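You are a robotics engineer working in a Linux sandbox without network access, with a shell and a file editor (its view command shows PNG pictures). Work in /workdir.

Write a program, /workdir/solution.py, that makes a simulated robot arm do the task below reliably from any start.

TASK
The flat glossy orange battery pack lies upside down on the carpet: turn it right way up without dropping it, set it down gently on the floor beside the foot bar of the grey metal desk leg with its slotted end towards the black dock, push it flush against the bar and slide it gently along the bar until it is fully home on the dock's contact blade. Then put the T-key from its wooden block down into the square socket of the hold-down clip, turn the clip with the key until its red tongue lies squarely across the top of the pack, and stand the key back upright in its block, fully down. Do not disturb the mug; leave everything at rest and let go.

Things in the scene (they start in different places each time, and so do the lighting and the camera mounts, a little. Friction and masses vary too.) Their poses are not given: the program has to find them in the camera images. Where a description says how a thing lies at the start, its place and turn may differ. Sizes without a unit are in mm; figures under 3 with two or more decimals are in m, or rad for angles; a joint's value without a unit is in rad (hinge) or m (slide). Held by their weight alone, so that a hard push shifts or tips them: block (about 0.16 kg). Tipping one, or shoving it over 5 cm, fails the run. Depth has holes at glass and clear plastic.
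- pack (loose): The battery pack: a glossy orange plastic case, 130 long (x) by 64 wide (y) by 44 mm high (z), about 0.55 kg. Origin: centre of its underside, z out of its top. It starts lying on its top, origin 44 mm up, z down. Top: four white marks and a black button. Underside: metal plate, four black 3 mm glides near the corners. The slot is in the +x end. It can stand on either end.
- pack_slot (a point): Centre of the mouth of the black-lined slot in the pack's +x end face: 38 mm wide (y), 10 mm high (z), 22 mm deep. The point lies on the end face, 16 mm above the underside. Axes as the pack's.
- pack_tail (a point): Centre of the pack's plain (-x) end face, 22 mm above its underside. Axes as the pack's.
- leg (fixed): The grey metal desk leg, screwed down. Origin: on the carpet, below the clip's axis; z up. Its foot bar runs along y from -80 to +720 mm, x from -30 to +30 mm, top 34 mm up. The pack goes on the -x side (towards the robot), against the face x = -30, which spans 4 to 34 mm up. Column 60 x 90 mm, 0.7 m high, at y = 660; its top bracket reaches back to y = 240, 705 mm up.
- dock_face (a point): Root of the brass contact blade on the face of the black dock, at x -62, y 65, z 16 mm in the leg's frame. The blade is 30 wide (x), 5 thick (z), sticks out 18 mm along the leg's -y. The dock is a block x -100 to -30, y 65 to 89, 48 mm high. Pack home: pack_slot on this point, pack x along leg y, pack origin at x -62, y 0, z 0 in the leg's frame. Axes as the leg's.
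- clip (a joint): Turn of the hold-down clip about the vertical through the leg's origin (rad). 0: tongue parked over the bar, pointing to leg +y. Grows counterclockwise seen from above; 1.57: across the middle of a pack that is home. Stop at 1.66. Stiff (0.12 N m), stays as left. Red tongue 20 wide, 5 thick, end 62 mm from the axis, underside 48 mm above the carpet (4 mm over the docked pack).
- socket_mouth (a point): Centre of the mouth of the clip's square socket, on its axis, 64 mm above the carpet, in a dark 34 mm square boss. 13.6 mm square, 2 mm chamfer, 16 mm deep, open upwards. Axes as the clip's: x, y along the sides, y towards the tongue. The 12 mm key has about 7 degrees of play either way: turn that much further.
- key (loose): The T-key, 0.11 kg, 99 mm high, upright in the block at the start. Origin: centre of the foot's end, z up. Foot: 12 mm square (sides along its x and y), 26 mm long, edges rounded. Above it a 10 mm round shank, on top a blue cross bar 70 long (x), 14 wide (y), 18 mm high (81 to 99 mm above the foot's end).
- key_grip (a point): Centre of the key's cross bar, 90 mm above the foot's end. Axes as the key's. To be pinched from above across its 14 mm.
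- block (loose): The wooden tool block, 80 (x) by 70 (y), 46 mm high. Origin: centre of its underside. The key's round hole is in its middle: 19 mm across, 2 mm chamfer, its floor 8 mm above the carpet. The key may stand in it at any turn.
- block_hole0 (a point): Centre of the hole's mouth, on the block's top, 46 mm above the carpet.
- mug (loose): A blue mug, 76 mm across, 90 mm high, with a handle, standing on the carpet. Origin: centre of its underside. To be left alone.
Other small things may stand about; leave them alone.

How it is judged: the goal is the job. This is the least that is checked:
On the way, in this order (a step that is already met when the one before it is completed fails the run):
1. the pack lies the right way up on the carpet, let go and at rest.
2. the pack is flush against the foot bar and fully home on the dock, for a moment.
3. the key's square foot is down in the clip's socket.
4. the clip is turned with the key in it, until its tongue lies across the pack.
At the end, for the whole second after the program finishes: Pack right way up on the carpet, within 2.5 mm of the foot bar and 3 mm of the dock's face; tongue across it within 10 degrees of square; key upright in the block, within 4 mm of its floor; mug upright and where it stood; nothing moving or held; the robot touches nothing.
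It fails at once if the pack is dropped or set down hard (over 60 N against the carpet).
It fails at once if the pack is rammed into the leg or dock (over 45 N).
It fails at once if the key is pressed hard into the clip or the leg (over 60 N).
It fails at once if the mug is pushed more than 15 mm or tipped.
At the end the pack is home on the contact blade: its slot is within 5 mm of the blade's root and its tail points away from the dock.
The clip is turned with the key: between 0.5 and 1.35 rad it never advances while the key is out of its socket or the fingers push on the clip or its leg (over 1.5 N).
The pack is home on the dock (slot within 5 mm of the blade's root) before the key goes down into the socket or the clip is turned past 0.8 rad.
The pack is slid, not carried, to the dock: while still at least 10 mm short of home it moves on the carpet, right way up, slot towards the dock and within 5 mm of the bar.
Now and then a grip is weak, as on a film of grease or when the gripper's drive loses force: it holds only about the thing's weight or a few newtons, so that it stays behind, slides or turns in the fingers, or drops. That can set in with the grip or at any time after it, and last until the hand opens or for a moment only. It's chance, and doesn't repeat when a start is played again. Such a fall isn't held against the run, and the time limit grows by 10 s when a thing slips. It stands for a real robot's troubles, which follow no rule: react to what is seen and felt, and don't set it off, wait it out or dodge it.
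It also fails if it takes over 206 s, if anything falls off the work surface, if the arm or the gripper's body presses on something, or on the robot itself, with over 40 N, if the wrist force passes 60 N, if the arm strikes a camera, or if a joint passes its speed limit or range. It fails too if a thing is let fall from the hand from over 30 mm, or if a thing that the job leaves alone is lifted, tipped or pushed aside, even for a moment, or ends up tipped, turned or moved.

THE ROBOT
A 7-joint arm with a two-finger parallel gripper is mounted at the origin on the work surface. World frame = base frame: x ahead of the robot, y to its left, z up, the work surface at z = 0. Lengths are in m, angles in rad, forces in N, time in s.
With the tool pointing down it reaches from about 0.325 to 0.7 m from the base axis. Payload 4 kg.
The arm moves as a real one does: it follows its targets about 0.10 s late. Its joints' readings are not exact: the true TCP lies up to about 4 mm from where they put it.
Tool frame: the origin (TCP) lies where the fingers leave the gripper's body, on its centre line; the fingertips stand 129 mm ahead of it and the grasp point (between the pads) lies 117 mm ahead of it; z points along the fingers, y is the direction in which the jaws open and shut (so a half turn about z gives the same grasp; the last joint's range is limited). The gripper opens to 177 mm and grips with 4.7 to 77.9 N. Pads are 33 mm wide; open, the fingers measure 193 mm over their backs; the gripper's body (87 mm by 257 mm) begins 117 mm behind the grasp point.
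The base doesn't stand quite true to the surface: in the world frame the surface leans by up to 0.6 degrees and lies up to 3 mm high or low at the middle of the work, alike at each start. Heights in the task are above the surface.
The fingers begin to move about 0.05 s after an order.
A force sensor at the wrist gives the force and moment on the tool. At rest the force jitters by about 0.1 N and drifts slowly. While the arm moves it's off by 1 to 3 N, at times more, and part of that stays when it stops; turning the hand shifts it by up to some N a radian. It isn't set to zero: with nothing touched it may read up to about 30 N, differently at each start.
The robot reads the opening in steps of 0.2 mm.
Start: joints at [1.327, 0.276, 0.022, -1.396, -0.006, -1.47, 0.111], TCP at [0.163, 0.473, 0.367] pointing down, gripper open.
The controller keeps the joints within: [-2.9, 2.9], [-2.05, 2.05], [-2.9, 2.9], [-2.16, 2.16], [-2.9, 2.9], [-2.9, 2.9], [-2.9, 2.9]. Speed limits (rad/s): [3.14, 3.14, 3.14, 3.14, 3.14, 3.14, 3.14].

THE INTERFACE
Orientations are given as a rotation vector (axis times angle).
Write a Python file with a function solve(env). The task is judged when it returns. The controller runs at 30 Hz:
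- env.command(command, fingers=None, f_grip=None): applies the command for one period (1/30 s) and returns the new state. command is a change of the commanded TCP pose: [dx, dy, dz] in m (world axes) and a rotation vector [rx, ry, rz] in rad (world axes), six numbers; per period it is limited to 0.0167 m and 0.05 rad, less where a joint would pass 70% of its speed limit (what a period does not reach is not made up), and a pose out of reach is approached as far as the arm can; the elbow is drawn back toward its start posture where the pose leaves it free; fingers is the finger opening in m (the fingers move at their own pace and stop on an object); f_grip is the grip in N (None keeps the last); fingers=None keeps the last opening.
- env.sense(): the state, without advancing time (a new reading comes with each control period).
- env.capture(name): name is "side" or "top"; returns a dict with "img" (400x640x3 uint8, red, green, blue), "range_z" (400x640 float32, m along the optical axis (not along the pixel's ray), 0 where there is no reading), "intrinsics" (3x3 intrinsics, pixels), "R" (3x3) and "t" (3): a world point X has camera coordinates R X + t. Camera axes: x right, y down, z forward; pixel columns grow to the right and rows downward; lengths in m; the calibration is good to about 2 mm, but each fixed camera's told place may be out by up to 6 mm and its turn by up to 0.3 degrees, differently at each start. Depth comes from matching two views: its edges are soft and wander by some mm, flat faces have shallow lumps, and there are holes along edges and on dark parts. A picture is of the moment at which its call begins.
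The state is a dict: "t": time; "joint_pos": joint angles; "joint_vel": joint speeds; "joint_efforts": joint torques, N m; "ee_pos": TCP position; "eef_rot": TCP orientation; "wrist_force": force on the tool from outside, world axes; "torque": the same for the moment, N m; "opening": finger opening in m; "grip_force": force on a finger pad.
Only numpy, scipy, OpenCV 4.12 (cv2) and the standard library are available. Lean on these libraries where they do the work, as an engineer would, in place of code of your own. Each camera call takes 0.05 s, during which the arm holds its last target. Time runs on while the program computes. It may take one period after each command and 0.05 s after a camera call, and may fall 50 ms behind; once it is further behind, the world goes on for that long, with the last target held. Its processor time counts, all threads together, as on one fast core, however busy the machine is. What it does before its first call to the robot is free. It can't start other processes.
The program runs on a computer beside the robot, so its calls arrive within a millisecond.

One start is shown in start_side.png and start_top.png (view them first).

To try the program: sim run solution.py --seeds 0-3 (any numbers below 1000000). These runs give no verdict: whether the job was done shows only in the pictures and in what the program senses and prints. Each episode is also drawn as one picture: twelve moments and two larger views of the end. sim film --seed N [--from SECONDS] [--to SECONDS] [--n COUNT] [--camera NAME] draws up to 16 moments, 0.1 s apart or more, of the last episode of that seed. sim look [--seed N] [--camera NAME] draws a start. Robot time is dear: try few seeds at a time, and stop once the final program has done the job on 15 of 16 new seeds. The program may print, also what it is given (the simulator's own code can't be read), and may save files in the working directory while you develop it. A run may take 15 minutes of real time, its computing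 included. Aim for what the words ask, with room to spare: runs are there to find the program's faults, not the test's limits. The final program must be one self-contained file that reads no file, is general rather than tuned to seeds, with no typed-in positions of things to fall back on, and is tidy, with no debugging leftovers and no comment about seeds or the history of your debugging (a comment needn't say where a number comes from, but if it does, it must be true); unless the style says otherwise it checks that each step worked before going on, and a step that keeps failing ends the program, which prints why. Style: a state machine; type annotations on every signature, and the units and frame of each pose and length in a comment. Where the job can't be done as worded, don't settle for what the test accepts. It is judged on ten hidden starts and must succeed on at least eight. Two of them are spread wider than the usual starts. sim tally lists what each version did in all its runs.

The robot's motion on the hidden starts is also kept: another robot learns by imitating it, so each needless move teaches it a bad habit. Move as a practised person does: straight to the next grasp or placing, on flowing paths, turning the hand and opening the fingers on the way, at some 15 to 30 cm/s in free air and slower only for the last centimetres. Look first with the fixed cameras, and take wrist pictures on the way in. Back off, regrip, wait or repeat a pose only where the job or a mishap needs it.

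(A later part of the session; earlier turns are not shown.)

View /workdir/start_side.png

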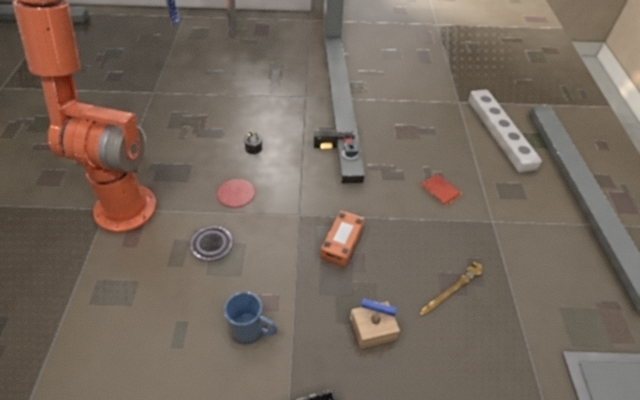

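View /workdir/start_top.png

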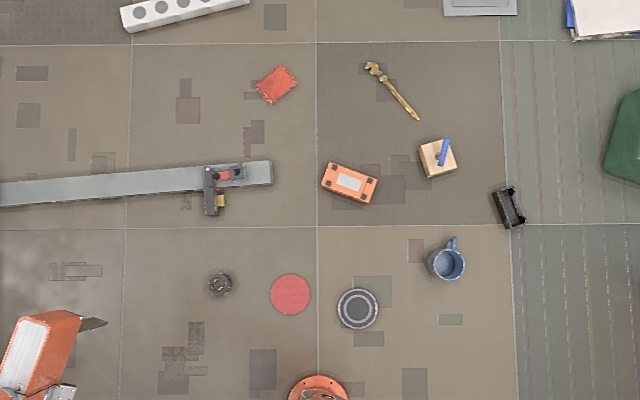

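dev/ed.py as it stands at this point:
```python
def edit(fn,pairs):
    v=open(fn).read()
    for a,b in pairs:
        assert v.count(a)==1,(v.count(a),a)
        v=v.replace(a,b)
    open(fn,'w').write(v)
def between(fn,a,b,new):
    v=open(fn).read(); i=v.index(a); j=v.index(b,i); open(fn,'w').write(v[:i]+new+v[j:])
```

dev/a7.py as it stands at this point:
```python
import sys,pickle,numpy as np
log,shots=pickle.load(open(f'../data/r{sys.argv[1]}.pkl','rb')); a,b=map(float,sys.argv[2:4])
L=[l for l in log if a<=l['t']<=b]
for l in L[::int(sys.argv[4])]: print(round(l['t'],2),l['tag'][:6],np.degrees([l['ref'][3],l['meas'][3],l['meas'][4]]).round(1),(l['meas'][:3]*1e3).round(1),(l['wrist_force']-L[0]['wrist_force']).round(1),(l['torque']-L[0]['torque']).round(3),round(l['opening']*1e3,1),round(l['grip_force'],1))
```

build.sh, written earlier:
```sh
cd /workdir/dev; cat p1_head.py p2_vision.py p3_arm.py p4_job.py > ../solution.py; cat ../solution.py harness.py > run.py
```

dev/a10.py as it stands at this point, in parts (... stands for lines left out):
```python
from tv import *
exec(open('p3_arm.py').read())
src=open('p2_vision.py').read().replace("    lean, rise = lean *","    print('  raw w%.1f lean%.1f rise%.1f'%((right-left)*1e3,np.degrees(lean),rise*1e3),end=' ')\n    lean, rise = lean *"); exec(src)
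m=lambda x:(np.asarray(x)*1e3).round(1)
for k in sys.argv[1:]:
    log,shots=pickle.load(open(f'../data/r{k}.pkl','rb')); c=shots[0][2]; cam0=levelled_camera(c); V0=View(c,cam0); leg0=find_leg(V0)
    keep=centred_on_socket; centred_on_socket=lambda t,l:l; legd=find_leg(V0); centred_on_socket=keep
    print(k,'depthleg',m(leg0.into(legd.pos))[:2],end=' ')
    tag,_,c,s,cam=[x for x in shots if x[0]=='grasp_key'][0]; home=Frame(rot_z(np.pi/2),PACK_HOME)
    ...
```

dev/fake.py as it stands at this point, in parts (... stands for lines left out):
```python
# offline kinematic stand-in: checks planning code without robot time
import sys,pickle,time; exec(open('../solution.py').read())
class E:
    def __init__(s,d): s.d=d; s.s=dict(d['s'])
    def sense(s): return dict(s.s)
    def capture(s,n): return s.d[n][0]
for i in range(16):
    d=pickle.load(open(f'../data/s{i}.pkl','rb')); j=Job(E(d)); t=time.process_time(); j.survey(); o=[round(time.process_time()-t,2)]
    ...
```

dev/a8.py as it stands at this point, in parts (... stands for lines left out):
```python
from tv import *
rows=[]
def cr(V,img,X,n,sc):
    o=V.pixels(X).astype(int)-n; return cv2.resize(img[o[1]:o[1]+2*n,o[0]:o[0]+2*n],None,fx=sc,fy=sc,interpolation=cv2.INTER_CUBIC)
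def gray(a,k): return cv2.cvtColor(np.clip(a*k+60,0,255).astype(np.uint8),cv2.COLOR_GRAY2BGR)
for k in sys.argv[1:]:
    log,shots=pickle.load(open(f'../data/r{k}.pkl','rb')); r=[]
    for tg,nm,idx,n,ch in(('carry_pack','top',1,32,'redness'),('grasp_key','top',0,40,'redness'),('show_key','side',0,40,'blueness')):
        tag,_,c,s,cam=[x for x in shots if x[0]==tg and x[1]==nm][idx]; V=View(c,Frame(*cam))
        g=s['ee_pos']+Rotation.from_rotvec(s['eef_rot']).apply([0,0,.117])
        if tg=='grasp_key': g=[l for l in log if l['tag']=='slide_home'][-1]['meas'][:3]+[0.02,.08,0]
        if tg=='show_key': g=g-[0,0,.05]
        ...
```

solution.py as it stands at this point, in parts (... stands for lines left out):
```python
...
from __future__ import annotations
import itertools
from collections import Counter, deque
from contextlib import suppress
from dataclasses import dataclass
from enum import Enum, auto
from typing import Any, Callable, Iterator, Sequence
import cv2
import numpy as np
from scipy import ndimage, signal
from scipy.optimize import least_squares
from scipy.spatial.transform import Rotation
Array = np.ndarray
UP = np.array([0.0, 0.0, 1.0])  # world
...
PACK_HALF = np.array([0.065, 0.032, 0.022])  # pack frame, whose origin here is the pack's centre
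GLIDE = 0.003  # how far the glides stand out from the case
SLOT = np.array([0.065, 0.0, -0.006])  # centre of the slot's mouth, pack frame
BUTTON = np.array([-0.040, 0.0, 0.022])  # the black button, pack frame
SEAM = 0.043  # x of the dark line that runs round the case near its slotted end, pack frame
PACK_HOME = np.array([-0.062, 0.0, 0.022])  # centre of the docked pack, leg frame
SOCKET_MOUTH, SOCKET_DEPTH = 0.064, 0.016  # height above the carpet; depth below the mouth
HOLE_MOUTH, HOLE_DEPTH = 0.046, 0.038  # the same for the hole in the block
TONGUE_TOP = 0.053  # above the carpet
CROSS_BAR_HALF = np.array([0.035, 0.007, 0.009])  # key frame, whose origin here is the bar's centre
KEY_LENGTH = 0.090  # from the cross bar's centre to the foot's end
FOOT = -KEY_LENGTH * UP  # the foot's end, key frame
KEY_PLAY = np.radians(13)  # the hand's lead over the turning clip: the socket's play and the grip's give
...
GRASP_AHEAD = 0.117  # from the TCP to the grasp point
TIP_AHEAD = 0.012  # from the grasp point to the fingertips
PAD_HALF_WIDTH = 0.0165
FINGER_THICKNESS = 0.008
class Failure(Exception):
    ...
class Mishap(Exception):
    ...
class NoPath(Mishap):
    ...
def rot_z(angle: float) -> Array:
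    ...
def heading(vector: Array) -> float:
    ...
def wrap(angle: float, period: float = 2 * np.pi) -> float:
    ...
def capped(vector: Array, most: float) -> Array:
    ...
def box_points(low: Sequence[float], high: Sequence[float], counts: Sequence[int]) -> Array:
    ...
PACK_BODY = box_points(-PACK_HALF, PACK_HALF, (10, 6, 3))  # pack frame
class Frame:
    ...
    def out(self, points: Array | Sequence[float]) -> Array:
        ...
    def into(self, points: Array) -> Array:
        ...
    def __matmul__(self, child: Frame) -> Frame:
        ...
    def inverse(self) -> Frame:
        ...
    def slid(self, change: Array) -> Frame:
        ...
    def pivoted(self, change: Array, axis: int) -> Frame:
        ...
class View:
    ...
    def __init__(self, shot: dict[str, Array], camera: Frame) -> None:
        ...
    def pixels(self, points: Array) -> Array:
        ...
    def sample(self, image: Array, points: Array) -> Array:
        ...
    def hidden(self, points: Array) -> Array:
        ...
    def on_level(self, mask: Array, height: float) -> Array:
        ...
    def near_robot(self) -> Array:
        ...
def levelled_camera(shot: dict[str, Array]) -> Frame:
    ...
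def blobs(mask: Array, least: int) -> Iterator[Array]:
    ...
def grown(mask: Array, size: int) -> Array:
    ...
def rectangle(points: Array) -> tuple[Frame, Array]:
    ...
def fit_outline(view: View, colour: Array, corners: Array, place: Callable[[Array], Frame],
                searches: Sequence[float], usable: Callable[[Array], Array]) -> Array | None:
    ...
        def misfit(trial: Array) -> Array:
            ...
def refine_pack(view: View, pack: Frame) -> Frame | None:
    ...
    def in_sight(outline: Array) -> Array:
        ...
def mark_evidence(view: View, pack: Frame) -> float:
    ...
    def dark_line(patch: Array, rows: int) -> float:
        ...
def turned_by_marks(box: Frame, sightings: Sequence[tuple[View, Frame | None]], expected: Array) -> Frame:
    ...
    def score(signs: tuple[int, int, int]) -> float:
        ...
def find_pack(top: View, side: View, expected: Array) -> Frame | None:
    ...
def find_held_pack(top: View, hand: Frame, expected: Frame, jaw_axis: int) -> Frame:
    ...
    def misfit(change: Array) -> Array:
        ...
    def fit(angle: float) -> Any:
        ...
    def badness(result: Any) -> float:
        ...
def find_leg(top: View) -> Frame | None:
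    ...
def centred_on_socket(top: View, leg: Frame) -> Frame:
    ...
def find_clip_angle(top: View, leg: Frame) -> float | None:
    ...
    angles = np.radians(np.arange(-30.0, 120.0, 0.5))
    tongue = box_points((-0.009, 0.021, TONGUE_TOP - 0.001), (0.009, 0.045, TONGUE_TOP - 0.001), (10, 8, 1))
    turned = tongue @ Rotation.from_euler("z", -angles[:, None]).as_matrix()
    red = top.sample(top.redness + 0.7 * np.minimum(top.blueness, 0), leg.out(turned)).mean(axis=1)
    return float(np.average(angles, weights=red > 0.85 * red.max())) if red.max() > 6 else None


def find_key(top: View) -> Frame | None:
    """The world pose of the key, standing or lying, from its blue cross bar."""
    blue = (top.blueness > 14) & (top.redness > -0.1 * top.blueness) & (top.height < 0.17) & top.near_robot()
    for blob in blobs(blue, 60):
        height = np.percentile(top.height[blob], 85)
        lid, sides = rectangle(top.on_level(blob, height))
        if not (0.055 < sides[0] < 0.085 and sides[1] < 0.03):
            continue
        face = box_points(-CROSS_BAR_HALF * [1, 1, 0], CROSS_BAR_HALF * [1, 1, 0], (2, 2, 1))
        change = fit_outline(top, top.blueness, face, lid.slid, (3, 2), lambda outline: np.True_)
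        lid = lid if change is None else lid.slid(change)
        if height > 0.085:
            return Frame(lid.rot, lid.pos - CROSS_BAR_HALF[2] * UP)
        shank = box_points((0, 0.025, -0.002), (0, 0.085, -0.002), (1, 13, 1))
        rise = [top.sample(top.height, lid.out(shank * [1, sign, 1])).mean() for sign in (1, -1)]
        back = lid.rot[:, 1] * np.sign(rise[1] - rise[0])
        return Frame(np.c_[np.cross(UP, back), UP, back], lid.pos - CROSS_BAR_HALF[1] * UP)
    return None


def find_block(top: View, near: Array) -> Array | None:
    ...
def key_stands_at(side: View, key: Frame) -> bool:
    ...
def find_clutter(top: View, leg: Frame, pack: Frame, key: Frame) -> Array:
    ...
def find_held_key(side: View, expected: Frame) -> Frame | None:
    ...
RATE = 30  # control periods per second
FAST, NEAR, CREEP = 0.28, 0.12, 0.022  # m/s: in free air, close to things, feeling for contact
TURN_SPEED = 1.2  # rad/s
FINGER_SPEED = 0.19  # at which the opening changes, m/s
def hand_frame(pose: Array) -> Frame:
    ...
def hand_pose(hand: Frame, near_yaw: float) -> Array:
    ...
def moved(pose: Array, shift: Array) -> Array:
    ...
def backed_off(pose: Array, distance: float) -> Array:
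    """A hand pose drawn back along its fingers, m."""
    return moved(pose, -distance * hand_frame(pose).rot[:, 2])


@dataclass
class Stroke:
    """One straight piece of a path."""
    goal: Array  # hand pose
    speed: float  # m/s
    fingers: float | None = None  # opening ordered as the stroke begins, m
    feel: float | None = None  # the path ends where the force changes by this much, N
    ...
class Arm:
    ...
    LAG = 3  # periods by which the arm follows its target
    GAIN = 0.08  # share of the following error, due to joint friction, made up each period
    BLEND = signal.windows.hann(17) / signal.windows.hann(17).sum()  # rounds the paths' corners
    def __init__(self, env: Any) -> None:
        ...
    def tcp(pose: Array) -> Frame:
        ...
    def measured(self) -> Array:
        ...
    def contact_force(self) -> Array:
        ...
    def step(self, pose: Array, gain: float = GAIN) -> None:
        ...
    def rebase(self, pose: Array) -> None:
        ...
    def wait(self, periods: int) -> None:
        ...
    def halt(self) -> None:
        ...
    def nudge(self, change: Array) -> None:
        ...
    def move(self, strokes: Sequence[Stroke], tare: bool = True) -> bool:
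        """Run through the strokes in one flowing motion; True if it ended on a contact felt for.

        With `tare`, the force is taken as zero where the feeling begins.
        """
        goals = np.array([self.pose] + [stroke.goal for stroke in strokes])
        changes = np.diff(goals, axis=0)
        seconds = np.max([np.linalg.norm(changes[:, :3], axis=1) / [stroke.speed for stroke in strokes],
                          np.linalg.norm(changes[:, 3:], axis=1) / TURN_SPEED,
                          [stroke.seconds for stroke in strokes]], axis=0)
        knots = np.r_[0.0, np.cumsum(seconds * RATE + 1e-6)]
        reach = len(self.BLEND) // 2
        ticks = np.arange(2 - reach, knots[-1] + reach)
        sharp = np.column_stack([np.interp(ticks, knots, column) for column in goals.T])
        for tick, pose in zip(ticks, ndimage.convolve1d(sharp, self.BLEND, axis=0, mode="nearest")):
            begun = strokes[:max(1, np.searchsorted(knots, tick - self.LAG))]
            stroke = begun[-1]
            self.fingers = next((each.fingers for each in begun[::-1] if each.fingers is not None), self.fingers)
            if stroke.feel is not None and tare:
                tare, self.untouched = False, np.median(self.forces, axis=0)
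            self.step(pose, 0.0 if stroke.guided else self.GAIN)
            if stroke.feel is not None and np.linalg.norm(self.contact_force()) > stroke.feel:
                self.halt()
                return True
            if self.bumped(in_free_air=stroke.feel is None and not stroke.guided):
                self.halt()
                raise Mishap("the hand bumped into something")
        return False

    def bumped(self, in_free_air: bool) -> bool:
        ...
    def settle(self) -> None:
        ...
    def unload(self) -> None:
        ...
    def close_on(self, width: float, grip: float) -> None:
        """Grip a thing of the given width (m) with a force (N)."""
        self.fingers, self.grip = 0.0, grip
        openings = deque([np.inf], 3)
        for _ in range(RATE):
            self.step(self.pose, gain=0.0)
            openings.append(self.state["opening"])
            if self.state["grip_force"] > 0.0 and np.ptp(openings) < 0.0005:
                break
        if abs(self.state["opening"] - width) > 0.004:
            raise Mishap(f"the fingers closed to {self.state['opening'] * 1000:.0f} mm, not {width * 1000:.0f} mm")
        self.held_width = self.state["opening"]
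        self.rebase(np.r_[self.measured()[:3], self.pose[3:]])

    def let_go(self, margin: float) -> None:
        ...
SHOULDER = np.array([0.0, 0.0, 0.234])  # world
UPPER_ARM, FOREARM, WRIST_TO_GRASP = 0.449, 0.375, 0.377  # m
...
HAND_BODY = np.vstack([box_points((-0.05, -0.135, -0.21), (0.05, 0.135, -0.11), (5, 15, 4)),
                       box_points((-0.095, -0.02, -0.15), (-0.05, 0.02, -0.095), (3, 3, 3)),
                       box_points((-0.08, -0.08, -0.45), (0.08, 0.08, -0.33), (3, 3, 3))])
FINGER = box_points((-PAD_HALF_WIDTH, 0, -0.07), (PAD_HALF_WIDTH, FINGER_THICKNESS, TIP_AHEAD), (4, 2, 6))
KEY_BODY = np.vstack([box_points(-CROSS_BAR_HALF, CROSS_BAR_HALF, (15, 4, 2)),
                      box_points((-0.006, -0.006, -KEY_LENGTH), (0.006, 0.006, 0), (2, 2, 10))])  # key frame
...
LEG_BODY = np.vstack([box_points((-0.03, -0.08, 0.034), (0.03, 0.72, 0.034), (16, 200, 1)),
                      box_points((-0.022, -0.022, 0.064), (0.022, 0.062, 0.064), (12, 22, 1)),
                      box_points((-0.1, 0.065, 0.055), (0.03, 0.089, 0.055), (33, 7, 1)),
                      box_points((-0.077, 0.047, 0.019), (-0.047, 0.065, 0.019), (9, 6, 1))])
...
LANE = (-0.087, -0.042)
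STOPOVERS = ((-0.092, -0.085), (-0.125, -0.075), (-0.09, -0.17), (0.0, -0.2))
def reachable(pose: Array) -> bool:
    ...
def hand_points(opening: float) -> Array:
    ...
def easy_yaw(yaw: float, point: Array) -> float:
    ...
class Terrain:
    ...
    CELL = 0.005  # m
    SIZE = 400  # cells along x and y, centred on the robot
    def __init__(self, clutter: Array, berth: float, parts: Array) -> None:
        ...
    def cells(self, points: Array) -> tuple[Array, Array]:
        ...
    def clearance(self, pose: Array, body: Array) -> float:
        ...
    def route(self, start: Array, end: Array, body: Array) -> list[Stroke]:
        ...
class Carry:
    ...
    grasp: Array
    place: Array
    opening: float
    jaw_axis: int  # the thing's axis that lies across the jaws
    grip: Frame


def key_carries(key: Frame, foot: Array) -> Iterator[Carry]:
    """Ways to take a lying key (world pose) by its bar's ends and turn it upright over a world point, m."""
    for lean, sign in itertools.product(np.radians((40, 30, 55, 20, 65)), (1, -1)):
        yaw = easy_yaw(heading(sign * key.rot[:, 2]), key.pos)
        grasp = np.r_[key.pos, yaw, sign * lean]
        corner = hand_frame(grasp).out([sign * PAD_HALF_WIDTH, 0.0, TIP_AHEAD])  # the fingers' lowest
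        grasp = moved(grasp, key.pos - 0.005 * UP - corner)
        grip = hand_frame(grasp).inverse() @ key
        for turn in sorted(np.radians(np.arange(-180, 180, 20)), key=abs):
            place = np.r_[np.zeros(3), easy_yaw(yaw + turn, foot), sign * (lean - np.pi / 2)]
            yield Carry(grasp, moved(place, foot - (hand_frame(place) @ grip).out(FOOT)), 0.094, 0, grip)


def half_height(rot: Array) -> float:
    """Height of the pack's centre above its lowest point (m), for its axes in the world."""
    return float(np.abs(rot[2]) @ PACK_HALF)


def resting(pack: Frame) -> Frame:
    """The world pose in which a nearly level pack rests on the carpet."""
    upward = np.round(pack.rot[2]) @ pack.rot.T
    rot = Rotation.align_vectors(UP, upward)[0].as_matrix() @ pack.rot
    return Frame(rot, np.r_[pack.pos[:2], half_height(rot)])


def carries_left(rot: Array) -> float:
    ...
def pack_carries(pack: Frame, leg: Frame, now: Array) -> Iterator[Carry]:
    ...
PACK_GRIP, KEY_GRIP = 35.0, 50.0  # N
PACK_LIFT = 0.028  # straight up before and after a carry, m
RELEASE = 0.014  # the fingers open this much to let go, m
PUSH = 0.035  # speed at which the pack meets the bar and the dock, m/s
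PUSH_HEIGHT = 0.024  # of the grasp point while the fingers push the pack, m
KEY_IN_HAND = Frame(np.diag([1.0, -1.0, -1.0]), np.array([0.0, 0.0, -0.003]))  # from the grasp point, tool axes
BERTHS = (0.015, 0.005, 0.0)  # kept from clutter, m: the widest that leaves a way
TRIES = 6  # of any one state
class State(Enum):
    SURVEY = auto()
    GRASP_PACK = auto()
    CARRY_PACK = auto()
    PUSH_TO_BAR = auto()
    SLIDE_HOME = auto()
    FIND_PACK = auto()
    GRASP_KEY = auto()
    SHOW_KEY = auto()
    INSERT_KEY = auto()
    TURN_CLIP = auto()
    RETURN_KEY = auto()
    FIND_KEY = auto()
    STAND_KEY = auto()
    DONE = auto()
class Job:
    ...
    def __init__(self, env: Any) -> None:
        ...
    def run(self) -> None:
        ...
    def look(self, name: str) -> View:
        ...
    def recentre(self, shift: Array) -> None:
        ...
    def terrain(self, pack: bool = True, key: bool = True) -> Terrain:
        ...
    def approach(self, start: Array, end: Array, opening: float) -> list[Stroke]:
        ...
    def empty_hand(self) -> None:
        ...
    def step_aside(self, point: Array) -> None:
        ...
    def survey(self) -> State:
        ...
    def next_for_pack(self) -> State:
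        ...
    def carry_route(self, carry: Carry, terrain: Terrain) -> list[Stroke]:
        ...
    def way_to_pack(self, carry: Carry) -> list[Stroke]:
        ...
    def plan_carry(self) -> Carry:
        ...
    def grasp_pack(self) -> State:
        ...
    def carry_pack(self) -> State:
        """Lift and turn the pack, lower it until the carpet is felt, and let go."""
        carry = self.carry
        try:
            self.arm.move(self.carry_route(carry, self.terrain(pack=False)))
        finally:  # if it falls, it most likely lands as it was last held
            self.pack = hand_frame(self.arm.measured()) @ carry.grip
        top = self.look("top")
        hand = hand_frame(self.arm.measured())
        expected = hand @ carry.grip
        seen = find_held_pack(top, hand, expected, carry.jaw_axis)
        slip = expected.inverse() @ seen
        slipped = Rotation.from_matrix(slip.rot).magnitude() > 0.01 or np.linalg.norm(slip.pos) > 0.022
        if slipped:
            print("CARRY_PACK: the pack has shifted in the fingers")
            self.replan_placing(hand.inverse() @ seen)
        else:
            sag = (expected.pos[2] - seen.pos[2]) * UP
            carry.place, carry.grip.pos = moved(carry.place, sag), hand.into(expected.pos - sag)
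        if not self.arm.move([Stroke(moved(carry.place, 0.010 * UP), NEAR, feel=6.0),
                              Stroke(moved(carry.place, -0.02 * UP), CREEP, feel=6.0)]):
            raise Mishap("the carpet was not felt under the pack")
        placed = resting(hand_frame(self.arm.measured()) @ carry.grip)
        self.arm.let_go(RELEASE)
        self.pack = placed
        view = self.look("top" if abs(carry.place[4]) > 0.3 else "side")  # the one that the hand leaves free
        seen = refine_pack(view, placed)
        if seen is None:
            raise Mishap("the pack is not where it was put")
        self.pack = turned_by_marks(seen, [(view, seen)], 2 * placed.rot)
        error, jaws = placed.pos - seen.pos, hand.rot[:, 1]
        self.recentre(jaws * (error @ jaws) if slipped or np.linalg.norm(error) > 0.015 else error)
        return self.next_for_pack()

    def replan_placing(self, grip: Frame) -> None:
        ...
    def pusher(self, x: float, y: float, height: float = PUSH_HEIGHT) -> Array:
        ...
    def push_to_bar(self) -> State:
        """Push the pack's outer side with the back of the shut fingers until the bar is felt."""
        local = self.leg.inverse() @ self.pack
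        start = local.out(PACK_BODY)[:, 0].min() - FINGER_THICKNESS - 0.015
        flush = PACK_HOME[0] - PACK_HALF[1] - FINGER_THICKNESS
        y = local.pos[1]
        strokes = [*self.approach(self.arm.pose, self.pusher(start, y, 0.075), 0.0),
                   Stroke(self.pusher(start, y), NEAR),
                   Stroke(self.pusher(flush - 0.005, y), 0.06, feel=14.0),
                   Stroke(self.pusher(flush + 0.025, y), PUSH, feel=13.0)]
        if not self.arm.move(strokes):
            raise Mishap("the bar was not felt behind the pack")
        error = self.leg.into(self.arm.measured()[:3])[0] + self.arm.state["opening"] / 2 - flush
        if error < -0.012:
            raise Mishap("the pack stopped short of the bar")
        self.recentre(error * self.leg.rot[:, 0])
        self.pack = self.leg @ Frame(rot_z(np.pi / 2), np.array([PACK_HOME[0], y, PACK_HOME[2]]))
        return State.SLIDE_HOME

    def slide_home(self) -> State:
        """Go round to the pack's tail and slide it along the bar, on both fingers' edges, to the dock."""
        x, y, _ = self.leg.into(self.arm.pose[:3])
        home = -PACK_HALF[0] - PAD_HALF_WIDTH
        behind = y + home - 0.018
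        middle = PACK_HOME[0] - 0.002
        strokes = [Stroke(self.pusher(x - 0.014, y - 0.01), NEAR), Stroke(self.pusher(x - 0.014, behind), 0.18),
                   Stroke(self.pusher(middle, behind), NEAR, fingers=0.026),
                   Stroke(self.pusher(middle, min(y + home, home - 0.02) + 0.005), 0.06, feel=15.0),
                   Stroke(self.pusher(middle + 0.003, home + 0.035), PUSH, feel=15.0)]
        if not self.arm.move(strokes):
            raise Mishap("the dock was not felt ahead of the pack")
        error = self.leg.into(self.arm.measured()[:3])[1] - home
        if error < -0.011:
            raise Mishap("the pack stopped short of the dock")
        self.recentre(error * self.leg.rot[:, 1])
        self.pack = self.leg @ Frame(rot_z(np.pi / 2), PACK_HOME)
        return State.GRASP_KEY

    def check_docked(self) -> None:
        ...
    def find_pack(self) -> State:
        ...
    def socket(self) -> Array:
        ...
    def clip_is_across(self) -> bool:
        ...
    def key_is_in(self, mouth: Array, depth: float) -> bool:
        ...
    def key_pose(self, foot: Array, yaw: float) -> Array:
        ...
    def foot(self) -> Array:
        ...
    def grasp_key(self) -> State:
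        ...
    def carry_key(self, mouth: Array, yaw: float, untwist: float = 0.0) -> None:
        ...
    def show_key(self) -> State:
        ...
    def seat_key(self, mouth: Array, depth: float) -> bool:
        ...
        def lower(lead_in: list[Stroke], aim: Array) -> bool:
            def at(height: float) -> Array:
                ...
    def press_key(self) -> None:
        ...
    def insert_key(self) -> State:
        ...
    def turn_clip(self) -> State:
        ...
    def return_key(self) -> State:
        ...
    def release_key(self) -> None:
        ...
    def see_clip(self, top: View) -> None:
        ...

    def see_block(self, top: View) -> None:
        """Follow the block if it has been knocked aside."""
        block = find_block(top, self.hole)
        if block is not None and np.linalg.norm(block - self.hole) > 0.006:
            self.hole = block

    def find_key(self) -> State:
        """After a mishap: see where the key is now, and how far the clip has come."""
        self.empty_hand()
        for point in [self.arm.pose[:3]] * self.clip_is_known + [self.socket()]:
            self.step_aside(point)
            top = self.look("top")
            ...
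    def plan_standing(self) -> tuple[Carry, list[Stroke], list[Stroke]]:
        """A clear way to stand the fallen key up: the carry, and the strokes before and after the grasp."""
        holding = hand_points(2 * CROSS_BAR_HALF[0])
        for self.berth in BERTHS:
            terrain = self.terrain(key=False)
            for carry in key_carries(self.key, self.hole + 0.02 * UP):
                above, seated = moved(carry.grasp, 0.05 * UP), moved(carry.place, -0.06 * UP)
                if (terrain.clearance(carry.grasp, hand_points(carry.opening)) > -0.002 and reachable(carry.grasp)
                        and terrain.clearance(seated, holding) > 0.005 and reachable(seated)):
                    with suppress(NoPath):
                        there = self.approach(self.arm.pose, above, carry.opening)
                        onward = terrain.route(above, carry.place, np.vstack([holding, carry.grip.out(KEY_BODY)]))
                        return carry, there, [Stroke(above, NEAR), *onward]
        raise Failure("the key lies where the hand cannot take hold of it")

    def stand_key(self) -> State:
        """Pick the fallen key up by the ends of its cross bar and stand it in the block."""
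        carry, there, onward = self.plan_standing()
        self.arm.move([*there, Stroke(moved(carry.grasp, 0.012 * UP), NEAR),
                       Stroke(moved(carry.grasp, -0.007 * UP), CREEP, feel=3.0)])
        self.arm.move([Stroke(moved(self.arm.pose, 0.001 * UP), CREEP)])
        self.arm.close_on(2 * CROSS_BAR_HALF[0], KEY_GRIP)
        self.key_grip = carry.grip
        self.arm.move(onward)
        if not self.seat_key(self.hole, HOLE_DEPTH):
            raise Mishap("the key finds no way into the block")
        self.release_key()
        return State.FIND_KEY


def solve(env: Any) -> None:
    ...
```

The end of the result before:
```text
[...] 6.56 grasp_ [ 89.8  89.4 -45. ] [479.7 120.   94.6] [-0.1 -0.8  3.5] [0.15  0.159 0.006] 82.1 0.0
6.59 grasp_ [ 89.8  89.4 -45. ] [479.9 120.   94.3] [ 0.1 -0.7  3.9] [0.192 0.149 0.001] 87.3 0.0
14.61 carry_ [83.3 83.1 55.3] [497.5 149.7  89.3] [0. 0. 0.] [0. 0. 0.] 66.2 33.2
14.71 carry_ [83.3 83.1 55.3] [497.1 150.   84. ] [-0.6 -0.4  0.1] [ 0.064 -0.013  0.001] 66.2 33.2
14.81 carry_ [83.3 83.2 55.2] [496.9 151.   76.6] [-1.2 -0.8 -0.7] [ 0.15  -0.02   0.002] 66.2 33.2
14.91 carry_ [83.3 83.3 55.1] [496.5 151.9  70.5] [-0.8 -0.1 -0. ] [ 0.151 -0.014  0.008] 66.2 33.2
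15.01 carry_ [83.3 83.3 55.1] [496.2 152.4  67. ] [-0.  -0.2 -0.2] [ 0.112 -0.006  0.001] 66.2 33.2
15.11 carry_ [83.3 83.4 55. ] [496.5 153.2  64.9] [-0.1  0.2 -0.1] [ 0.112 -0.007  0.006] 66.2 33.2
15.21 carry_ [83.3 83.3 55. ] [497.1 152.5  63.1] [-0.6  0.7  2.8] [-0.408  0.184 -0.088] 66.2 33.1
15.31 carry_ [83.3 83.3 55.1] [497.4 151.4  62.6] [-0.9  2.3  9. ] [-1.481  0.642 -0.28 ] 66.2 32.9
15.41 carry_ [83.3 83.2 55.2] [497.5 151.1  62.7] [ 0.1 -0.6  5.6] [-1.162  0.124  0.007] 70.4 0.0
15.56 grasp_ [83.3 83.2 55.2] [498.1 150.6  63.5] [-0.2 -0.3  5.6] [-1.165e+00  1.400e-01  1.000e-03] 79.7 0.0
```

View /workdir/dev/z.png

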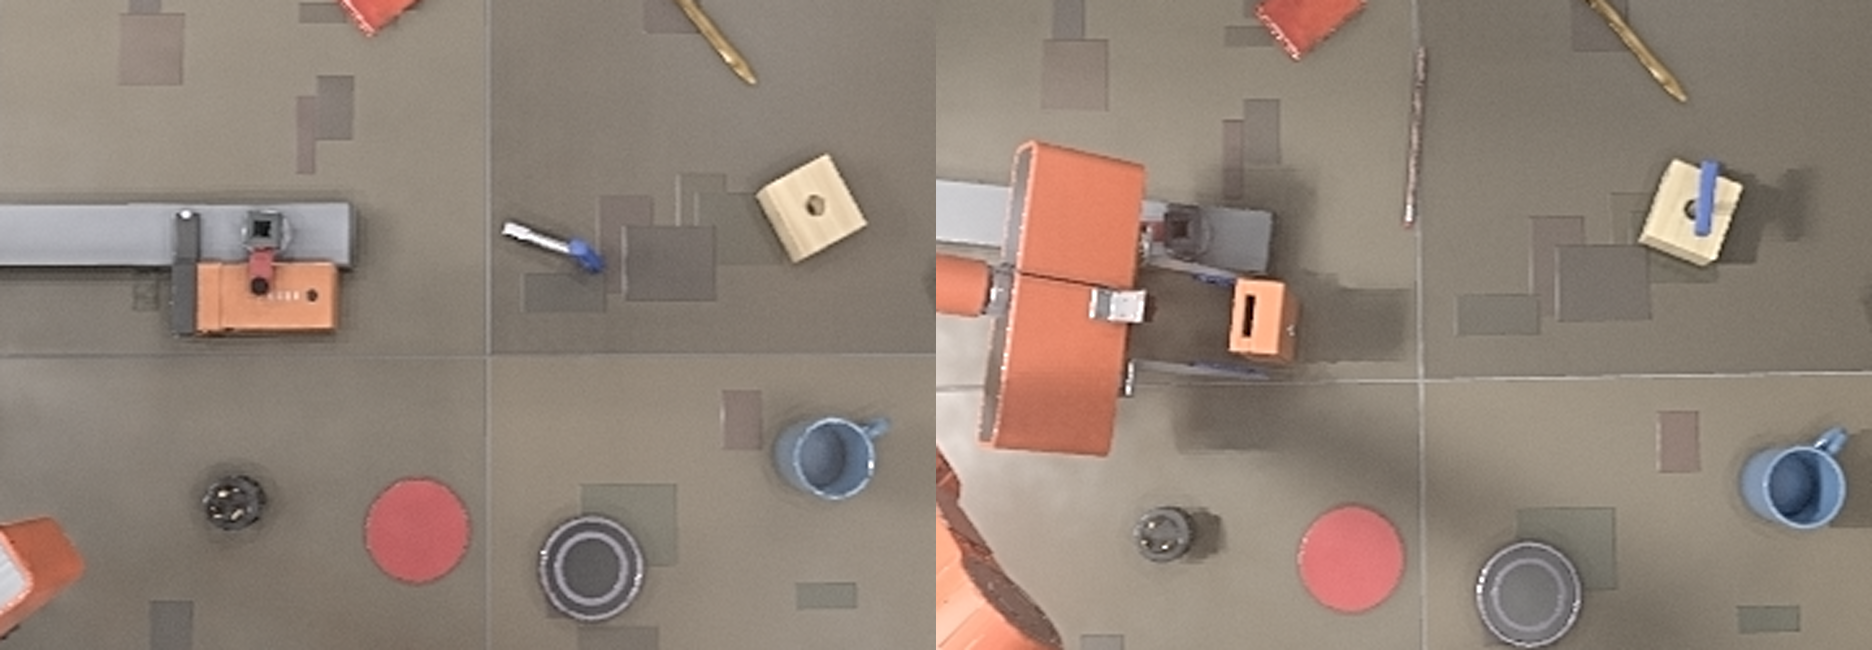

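```bash
cd /workdir/dev; python3 - <<'E'
from ed import *
edit('p3_arm.py',[("""            if stroke.feel is not None and np.linalg.norm(self.contact_force()) > stroke.feel:
                self.halt()
                return True
""","""            way = changes[len(begun) - 1, :3]
            if stroke.feel is not None and -self.contact_force() @ way > stroke.feel * np.linalg.norm(way):
                self.halt()
                self.step(self.pose, gain=0.0)
                lasting = min((self.untouched - self.forces[index]) @ way for index in (-2, -1))
                jolt = lasting < 0.5 * stroke.feel * np.linalg.norm(way)  # of the arm itself: go on
                return not jolt or self.move(strokes[len(begun) - 1:], tare=False)
"""),("the path ends where the force changes by this much, N","the path ends where it meets this much resistance, N"),
("- width) > 0.004:\n            raise Mishap(f","- width) > 0.002:\n            raise Mishap(f")])
between('p3_arm.py','def key_carries','def half_height','''def key_carries(key: Frame, foot: Array) -> Iterator[Carry]:
    """Ways to take a fallen key (world pose) by its cross bar and stand its foot's end on a world point, m.

    Lying flat it is taken by the bar's ends, with the fingertips at the carpet; on edge, across the bar.
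    """
    axis = int(np.argmin(np.abs(key.rot[2, :2])))
    for lean, sign in itertools.product(np.radians((40, 30, 55, 20, 65)), (1, -1)):
        yaw = easy_yaw(heading(sign * key.rot[:, 2]), key.pos)
        grasp = np.r_[key.pos, yaw, sign * lean]
        if axis == 0:
            corner = hand_frame(grasp).out([sign * PAD_HALF_WIDTH, 0.0, TIP_AHEAD])  # the fingers' lowest
            grasp = moved(grasp, key.pos - 0.005 * UP - corner)
        grip = hand_frame(grasp).inverse() @ key
        for turn in sorted(np.radians(np.arange(-180, 180, 20)), key=abs):
            place = np.r_[np.zeros(3), easy_yaw(yaw + turn, foot), sign * (lean - np.arccos(key.rot[2, 2]))]
            place = moved(place, foot - (hand_frame(place) @ grip).out(FOOT))
            yield Carry(grasp, place, 2 * CROSS_BAR_HALF[axis] + 0.026, axis, grip)


''')
edit('p2_vision.py',[("""        if not (0.055 < sides[0] < 0.085 and sides[1] < 0.03):
""","""        if 0.055 < height < 0.08 and sides[0] < 0.055 and sides[1] < 0.03:
            return key_on_edge(top, top.points[blob & (top.height > height - 0.008)].mean(axis=0))
        if not (0.055 < sides[0] < 0.085 and sides[1] < 0.03):
"""),("    for blob in blobs(blue, 60):\n        height = np.percentile(top.height[blob], 85)","    for blob in blobs(blue, 40):\n        height = np.percentile(top.height[blob], 85)"),
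("def find_key(",'''def key_on_edge(top: View, upper_end: Array) -> Frame:
    """The world pose of a key that rests on its foot and one end of its cross bar, from the other end (world, m)."""
    slope = np.arctan2(CROSS_BAR_HALF[0] - 0.006, KEY_LENGTH - CROSS_BAR_HALF[2])
    centre_height = CROSS_BAR_HALF[0] * np.cos(slope) + CROSS_BAR_HALF[2] * np.sin(slope)
    shank = box_points((0.005, -0.003, -0.075), (0.005, 0.003, -0.03), (1, 3, 10))
    poses = []
    for yaw in np.radians(np.arange(0, 360, 2)):
        rot = rot_z(yaw) @ Rotation.from_euler("y", -np.pi / 2 + slope).as_matrix()
        poses.append(Frame(rot, np.r_[(upper_end - CROSS_BAR_HALF[0] * rot[:, 0])[:2], centre_height]))
    return max(poses, key=lambda pose: np.minimum(top.sample(top.height, pose.out(shank)), 0.035).mean())


def find_key(''')])
edit('p4_job.py',[("        holding = hand_points(2 * CROSS_BAR_HALF[0])\n",""),
("                above, seated = moved(carry.grasp, 0.05 * UP)","                holding = hand_points(2 * CROSS_BAR_HALF[carry.jaw_axis])\n                above, seated = moved(carry.grasp, 0.06 * UP)"),
("Pick the fallen key up by the ends of its cross bar and","Pick the fallen key up, turn it upright and"),
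("NEAR, feel=6.0)","NEAR, feel=8.0)"),("CREEP, feel=6.0)","CREEP, feel=8.0)"),
("0.06, feel=14.0)","0.06, feel=11.0)"),("PUSH, feel=13.0)","PUSH, feel=10.0)"),("0.06, feel=15.0)","0.06, feel=13.0)"),("PUSH, feel=15.0)","PUSH, feel=13.0)")])
between('p4_job.py','        self.arm.move([*there,','        self.key_grip = carry.grip','''        flat = carry.jaw_axis == 0  # then the fingers feel for the carpet
        if self.arm.move([*there, Stroke(moved(carry.grasp, 0.012 * UP), NEAR),
                          Stroke(moved(carry.grasp, -0.007 * flat * UP), CREEP, feel=4.0)]):
            self.arm.move([Stroke(moved(self.arm.pose, 0.001 * UP), CREEP)])
        self.arm.close_on(2 * CROSS_BAR_HALF[carry.jaw_axis], KEY_GRIP)
''')
E
sh build.sh; python3 - <<'E'
import pickle; exec(open('../solution.py').read())
log,shots=pickle.load(open('../data/r590862.pkl','rb')); c=shots[-1][2]; V=View(c,Frame(*shots[-1][4])); k=find_key(V); print(k)
o=V.pixels(k.pos).astype(int)-50; im=cv2.resize(c['img'][o[1]:o[1]+100,o[0]:o[0]+100,::-1],None,fx=8,fy=8,interpolation=cv2.INTER_CUBIC)
for p in V.pixels(k.out(KEY_BODY)): cv2.circle(im,tuple(((p-o+.5)*8).astype(int)),1,(0,255,0),-1)
cv2.imwrite('z.png',im)
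E
mk(){ (cat run.py; echo "_CASE=$2"; cat hook.py) > t$1.py; }
mk A "('return_key',1,1.4,.5,.003)"; mk B "('return_key',1,1.9,.5,.003)"; mk C "('show_key',1,2.2,.5,.003)"
cd ..; for p in A:20 B:23 C:24; do sim run dev/t${p%:*}.py --seeds ${p#*:} > dev/o${p%:*}.log & done; wait; cat dev/o[A-C].log | grep -v '^1 run'
```

View /workdir/dev/z.png

```text
Frame(rot=array([[ 0.11528562, -0.93969262, -0.32200466],
       [ 0.31674464,  0.34202014, -0.88470055],
       [ 0.94147866,  0.        ,  0.33707261]]), pos=array([ 0.54805064, -0.10189111,  0.03598541]))
seed 20: ran (48.39 s, 0.26 s of it while the program computed)
  peaks (forces smoothed over 0.04 s; joint_speed as a share of its limit): {'wrist_N': 18.27, 'joint_speed': 0.6}
  printed:
    RETURN_KEY: the grip was lost
    id 590862 | survey@0.0 clip=5.8 rc[1.6,-0.8] | grasp_pack@0.2 plan[108,45,90,-45][-92.0,-93.0] | carry_pack@4.1 held[0.0,1.1,3.3],0.0d rc[-0.8,2.8] | grasp_pack@7.6 plan[90,55,90,-35][-87.0,-42.0] | carry_pack@10.2 held[0.0,0.1,3.3],0.0d rc[1.0,-1.7] | push_to_bar@14.1 rc[2.0,0.0] | slide_home@16.7 rc[-0.0,2.4] | grasp_key@19.9 pack[0.9,-1.2],0.3d | show_key@23.4 pack[-0.6,-0.4],0.1d key[-3.5,-0.0,-0.0],0.0d | insert_key@26.6 seat[-0.2,0.1,-14.2] F[-0.1,0.4,7.6] | turn_clip@28.0 free13.6 tzmin-0.40 Fmax12 | return_key@29.9 | find_key@32.0 clip=88.2 | stand_key@35.8 seat[0.0,-1.0,-36.0] F[-0.3,1.6,8.5] | find_key@43.9 | DONE
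seed 20 drawn, picture: /workdir/pics/film_100_20.png
seed 23: ran (38.35 s, 0.3 s of it while the program computed)
  peaks (forces smoothed over 0.04 s; joint_speed as a share of its limit): {'wrist_N': 18.42, 'joint_speed': 0.62}
  printed:
    RETURN_KEY: the grip was lost
    Given up: the key lies where the hand cannot take hold of it
    id 507095 | survey@0.0 clip=-1.3 rc[-3.1,-0.9] | grasp_pack@0.2 plan[76,35,83,-55][-92.0,-93.0] | carry_pack@4.4 held[-0.1,-0.5,5.1],0.0d rc[3.0,1.6] | grasp_pack@7.7 plan[83,55,83,-35][-87.0,-42.0] | carry_pack@10.5 held[0.0,0.1,2.9],0.0d rc[-0.0,0.7] | push_to_bar@14.3 rc[1.1,-0.1] | slide_home@16.9 rc[-0.0,-0.0] | grasp_key@20.1 pack[0.3,-1.1],-0.2d | show_key@23.5 pack[-3.4,-1.9],0.0d key[0.5,-0.0,0.0],0.0d | insert_key@26.6 press(z54.9 F[0.2,-0.9,12.1] d[-0.1,-0.0,0.0]) seat[0.4,0.0,-9.1] F[1.2,-0.6,9.0] | turn_clip@28.2 free13.4 tzmin-0.85 Fmax11 | return_key@30.2 | find_key@32.8 clip=89.2 | stand_key@37.0
seed 23 drawn, picture: /workdir/pics/film_99_23.png
seed 24: ran (43.67 s, 0.32 s of it while the program computed)
  peaks (forces smoothed over 0.04 s; joint_speed as a share of its limit): {'wrist_N': 17.96, 'joint_speed': 0.6}
  printed:
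    SHOW_KEY: the grip was lost
    STAND_KEY: the key has come to rest, but slid up between the fingers
    Given up: the key lies where the hand cannot take hold of it
    id 257304 | survey@0.0 clip=8.2 rc[2.8,-7.3] | grasp_pack@0.2 plan[92,35,90,-55][-92.0,-93.0] | carry_pack@4.6 held[0.0,3.4,-3.7],0.0d rc[3.1,-3.8] | grasp_pack@7.9 plan[90,55,90,-35][-87.0,-42.0] | carry_pack@10.7 held[0.0,0.0,1.3],0.0d rc[0.9,-0.1] | push_to_bar@14.6 rc[0.6,0.0] | slide_home@17.2 rc[-0.0,0.0] | grasp_key@20.3 pack[-0.3,-1.2],0.2d | show_key@23.9 | find_key@26.8 | stand_key@29.6 | find_key@39.0 | stand_key@42.3
seed 24 drawn, picture: /workdir/pics/film_101_24.png
```

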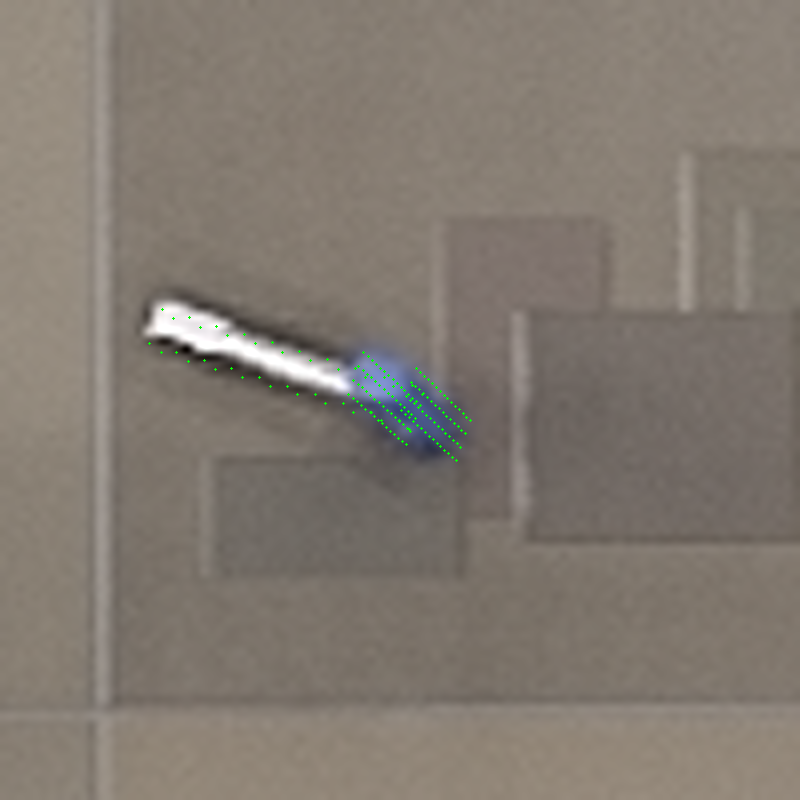

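```bash
cd /workdir/dev; python3 - <<'E'
import pickle; exec(open('../solution.py').read())
ims=[]
for k,i in(('507095',-1),('257304',-2),('257304',-1)):
    log,shots=pickle.load(open(f'../data/r{k}.pkl','rb')); c=shots[i][2]; V=View(c,Frame(*shots[i][4])); k=find_key(V); print(shots[i][0],k)
    o=V.pixels(k.pos).astype(int)-64; im=cv2.resize(c['img'][o[1]:o[1]+128,o[0]:o[0]+128,::-1],None,fx=5,fy=5,interpolation=cv2.INTER_CUBIC)
    for p in V.pixels(k.out(KEY_BODY)): cv2.circle(im,tuple(((p-o+.5)*5).astype(int)),1,(0,255,0),-1)
    ims.append(im)
cv2.imwrite('z.png',np.hstack(ims))
E
python3 a7.py 257304 32 39 6; python3 a7.py 507095 23.2 24.6 3
```

View /workdir/dev/z.png

```text
find_key Frame(rot=array([[ 0.79093677,  0.        ,  0.61189789],
       [ 0.61189789,  0.        , -0.79093677],
       [-0.        ,  1.        , -0.        ]]), pos=array([ 0.67326326, -0.21570786,  0.00649305]))
find_key Frame(rot=array([[ 0.99588312,  0.        ,  0.09064665],
       [ 0.09064665,  0.        , -0.99588312],
       [-0.        ,  1.        , -0.        ]]), pos=array([0.571458  , 0.16625627, 0.04927832]))
find_key Frame(rot=array([[ 0.32706011, -0.2419219 , -0.91351272],
       [ 0.08154524,  0.97029573, -0.2277643 ],
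       [ 0.94147866,  0.        ,  0.33707261]]), pos=array([ 0.57059607, -0.29884378,  0.03598541]))
32.01 stand_ [-84.8 -84.5  40.4] [569.7 178.4  85. ] [0. 0. 0.] [0. 0. 0.] 96.1 0.0
32.21 stand_ [-84.8 -84.7  40.2] [570.4 175.1  73.8] [-0.4 -0.2  1.4] [0.011 0.021 0.007] 96.1 0.0
32.41 stand_ [-84.8 -84.8  40.1] [570.8 172.7  68.6] [-0.9  0.1  0.7] [0.015 0.031 0.005] 96.1 0.0
32.61 stand_ [-84.8 -84.8  40. ] [570.9 171.5  63.9] [-0.6  0.4  1. ] [0.032 0.017 0.002] 96.1 0.0
32.81 stand_ [-84.9 -84.9  40.1] [571.  171.3  61. ] [-1.2 -0.1  7.1] [0.952 0.42  0.013] 96.1 3.0
33.01 stand_ [-84.9 -85.1  40.3] [571.  171.   60.7] [-0.  -0.6  9.1] [ 1.068  0.411 -0.041] 96.1 4.0
33.21 stand_ [-84.9 -85.   40.2] [571.  171.2  60.8] [-0.5  0.2  7.4] [ 0.975  0.366 -0.042] 96.1 3.2
33.41 stand_ [-84.9 -84.9  40. ] [570.7 171.3  61. ] [-2.4  0.2  3.9] [0.362 0.463 0.22 ] 91.6 1.7
33.61 stand_ [-84.9 -84.5  40. ] [567.  172.2  60.8] [-4.4 -1.1  5.1] [0.394 1.041 0.638] 69.3 50.4
33.81 stand_ [-84.9 -84.7  39.9] [569.6 172.2  61.5] [ 0.5  0.9 -1.4] [-0.044  0.073 -0.021] 69.3 50.0
34.01 stand_ [-84.8 -85.2  39.6] [571.2 168.2  68.1] [-2.  -0.7 -0.7] [-0.168  0.07   0.056] 69.3 50.0
34.21 stand_ [-84.8 -85.   39.9] [570.4 169.9  90.5] [-0.5  0.1  0.2] [-0.102  0.002 -0.003] 69.3 50.0
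34.41 stand_ [-84.8 -84.4  39.5] [570.5 171.6 113.7] [-0.4  0.4  0.8] [ 0.002  0.008 -0.001] 69.3 50.0
34.61 stand_ [-84.8 -84.3  33.7] [573.4 142.8 126. ] [-2.5 -0.   0.7] [0.075 0.022 0.006] 69.3 50.0
34.81 stand_ [-84.8 -84.6  23.2] [577.9  88.1 129.5] [-2.   1.   0.9] [0.255 0.023 0.006] 69.3 50.0
35.01 stand_ [-84.8 -84.7  12.3] [580.9  31.9 132.3] [-0.4  0.3  1.5] [0.578 0.082 0.015] 69.3 50.0
35.21 stand_ [-84.8 -84.8   1.2] [588.4 -23.1 136.9] [-0.9  1.9 -1.9] [0.761 0.101 0.004] 69.3 50.0
35.41 stand_ [-84.8 -84.8  -9.9] [592.7 -79.6 142.4] [-1.  -0.5 -0.7] [1.012 0.129 0.009] 69.3 50.0
35.61 stand_ [-84.8 -84.9 -21. ] [ 596.4 -135.9  143.9] [-1.5 -0.3  0.5] [1.261 0.086 0.034] 69.3 50.0
35.81 stand_ [-84.8 -84.9 -32.1] [ 600.6 -192.1  145.4] [0.  0.5 1. ] [ 1.466  0.167 -0.005] 69.3 50.0
36.01 stand_ [-84.8 -85.  -42.7] [ 604.2 -246.2  147.5] [-1.1 -0.4  1.5] [1.592 0.174 0.004] 69.3 50.0
36.21 stand_ [-84.8 -85.  -48.9] [ 605.6 -278.   149. ] [ 0.3  0.4 -0.6] [1.702 0.181 0.023] 69.3 50.0
36.41 stand_ [-84.8 -85.  -50.2] [ 604.4 -286.5  150.8] [-0.7  1.  -0.5] [1.739 0.178 0.011] 69.3 50.0
36.61 stand_ [-84.8 -84.9 -50.5] [ 604.5 -286.1  149.6] [0.1 0.8 0.3] [ 1.703  0.185 -0.007] 69.3 50.0
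36.81 stand_ [-84.8 -84.6 -50.3] [ 606.  -282.4  141.1] [-0.   1.1 -0.5] [1.818 0.164 0.041] 69.3 50.0
37.01 stand_ [-84.8 -84.8 -50.1] [ 605.6 -283.3  135. ] [-0.7  0.6  0.2] [ 1.737e+00  1.790e-01 -1.000e-03] 69.3 50.0
37.21 stand_ [-84.8 -84.9 -50.1] [ 605.4 -284.   130.7] [-0.5  0.7 -0.3] [1.721 0.189 0.01 ] 69.3 50.0
37.41 stand_ [-84.8 -84.9 -50. ] [ 605.8 -283.5  124.5] [-0.5 -0.2 -0.4] [1.716 0.189 0.012] 69.3 50.0
37.61 stand_ [-84.8 -84.8 -50. ] [ 605.8 -283.3  113.7] [-1.1  1.2 -0.5] [1.734 0.183 0.003] 69.3 50.0
37.81 stand_ [-84.8 -84.8 -50. ] [ 605.8 -283.2  103.1] [-0.9  1.4 -0.8] [1.747 0.188 0.01 ] 69.3 50.0
38.01 stand_ [-84.8 -84.8 -50. ] [ 605.8 -283.3   96.9] [-0.8  0.6 -0.5] [1.73  0.194 0.009] 69.3 50.0
38.21 stand_ [-84.8 -84.8 -50. ] [ 605.8 -283.3   92.6] [-1.1  0.6 -0.2] [1.736 0.182 0.002] 69.3 50.0
38.41 stand_ [-84.8 -84.8 -50. ] [ 605.9 -283.2   88.1] [-1.1  1.  -0.3] [1.73  0.18  0.011] 69.3 50.0
38.61 stand_ [-84.8 -84.8 -50. ] [ 605.8 -283.2   83.8] [-1.2  0.8 -0.1] [1.74  0.186 0.007] 69.3 50.0
38.81 stand_ [-84.8 -84.8 -50. ] [ 605.8 -283.3   81.4] [-0.9  0.8 -0.2] [ 1.74   0.181 -0.003] 69.3 50.0
23.22 grasp_ [-29.2 -29.1   0.1] [ 609.4 -281.2   94. ] [0. 0. 0.] [0. 0. 0.] 42.1 0.0
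23.32 grasp_ [-29.2 -29.1   0. ] [ 609.8 -281.1   95. ] [0.  0.2 0.3] [0.004 0.003 0.004] 37.6 0.0
23.42 grasp_ [-29.2 -29.1   0. ] [ 609.9 -281.    95.3] [-0.4  0.3  0.2] [ 0.004  0.005 -0.001] 20.2 0.0
23.52 grasp_ [-29.2 -29.1  -0. ] [ 609.8 -281.1   95.4] [-0.4  0.3  0.1] [-0.014  0.008  0.002] 13.7 50.0
23.62 show_k [-29.2 -29.1  -0. ] [ 609.8 -281.1   95.4] [-0.2  0.2 -0.5] [-0.02  -0.013  0.003] 13.7 50.0
23.72 show_k [-29.2 -29.1   0. ] [ 609.8 -281.    95.5] [-0.5  0.4 -1.4] [0.024 0.032 0.003] 13.7 50.0
23.82 show_k [-29.2 -29.1  -0.1] [ 610.2 -281.1   96.9] [-0.1 -0.1 -1.5] [-0.018 -0.005 -0.015] 13.7 50.0
23.92 show_k [-29.2 -29.2   0.3] [ 607.7 -280.3  101.3] [ 0.1 -0.2 -2. ] [ 0.008  0.012 -0.005] 13.7 50.0
24.02 show_k [-29.2 -29.2   0.2] [ 608.4 -280.6  111.6] [-0.3  0.8 -1.5] [-0.01  -0.009 -0.013] 13.7 50.0
24.12 show_k [-29.2 -29.1   0.1] [ 609.2 -281.   124. ] [-0.  -0.4 -1.3] [-0.007  0.002  0.002] 13.7 50.0
24.22 show_k [-29.2 -29.1  -0. ] [ 609.6 -281.1  136.4] [ 0.8  0.8 -0.9] [-0.001  0.005 -0.006] 13.7 50.0
24.32 show_k [-29.1 -29.1  -0. ] [ 609.7 -280.8  148.1] [-0.3  0.2 -0.6] [-0.001 -0.    -0.012] 13.7 50.0
24.42 show_k [-28.5 -29.2  -0.1] [ 608.4 -279.4  158.2] [-1.2 -1.7 -0.4] [-0.262  0.147  0.002] 13.7 50.0
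24.52 show_k [-27.6 -28.8  -0.4] [ 609.2 -267.6  166.7] [ 0.4 -1.4  0.2] [-0.105  0.063 -0.001] 13.7 50.0
```

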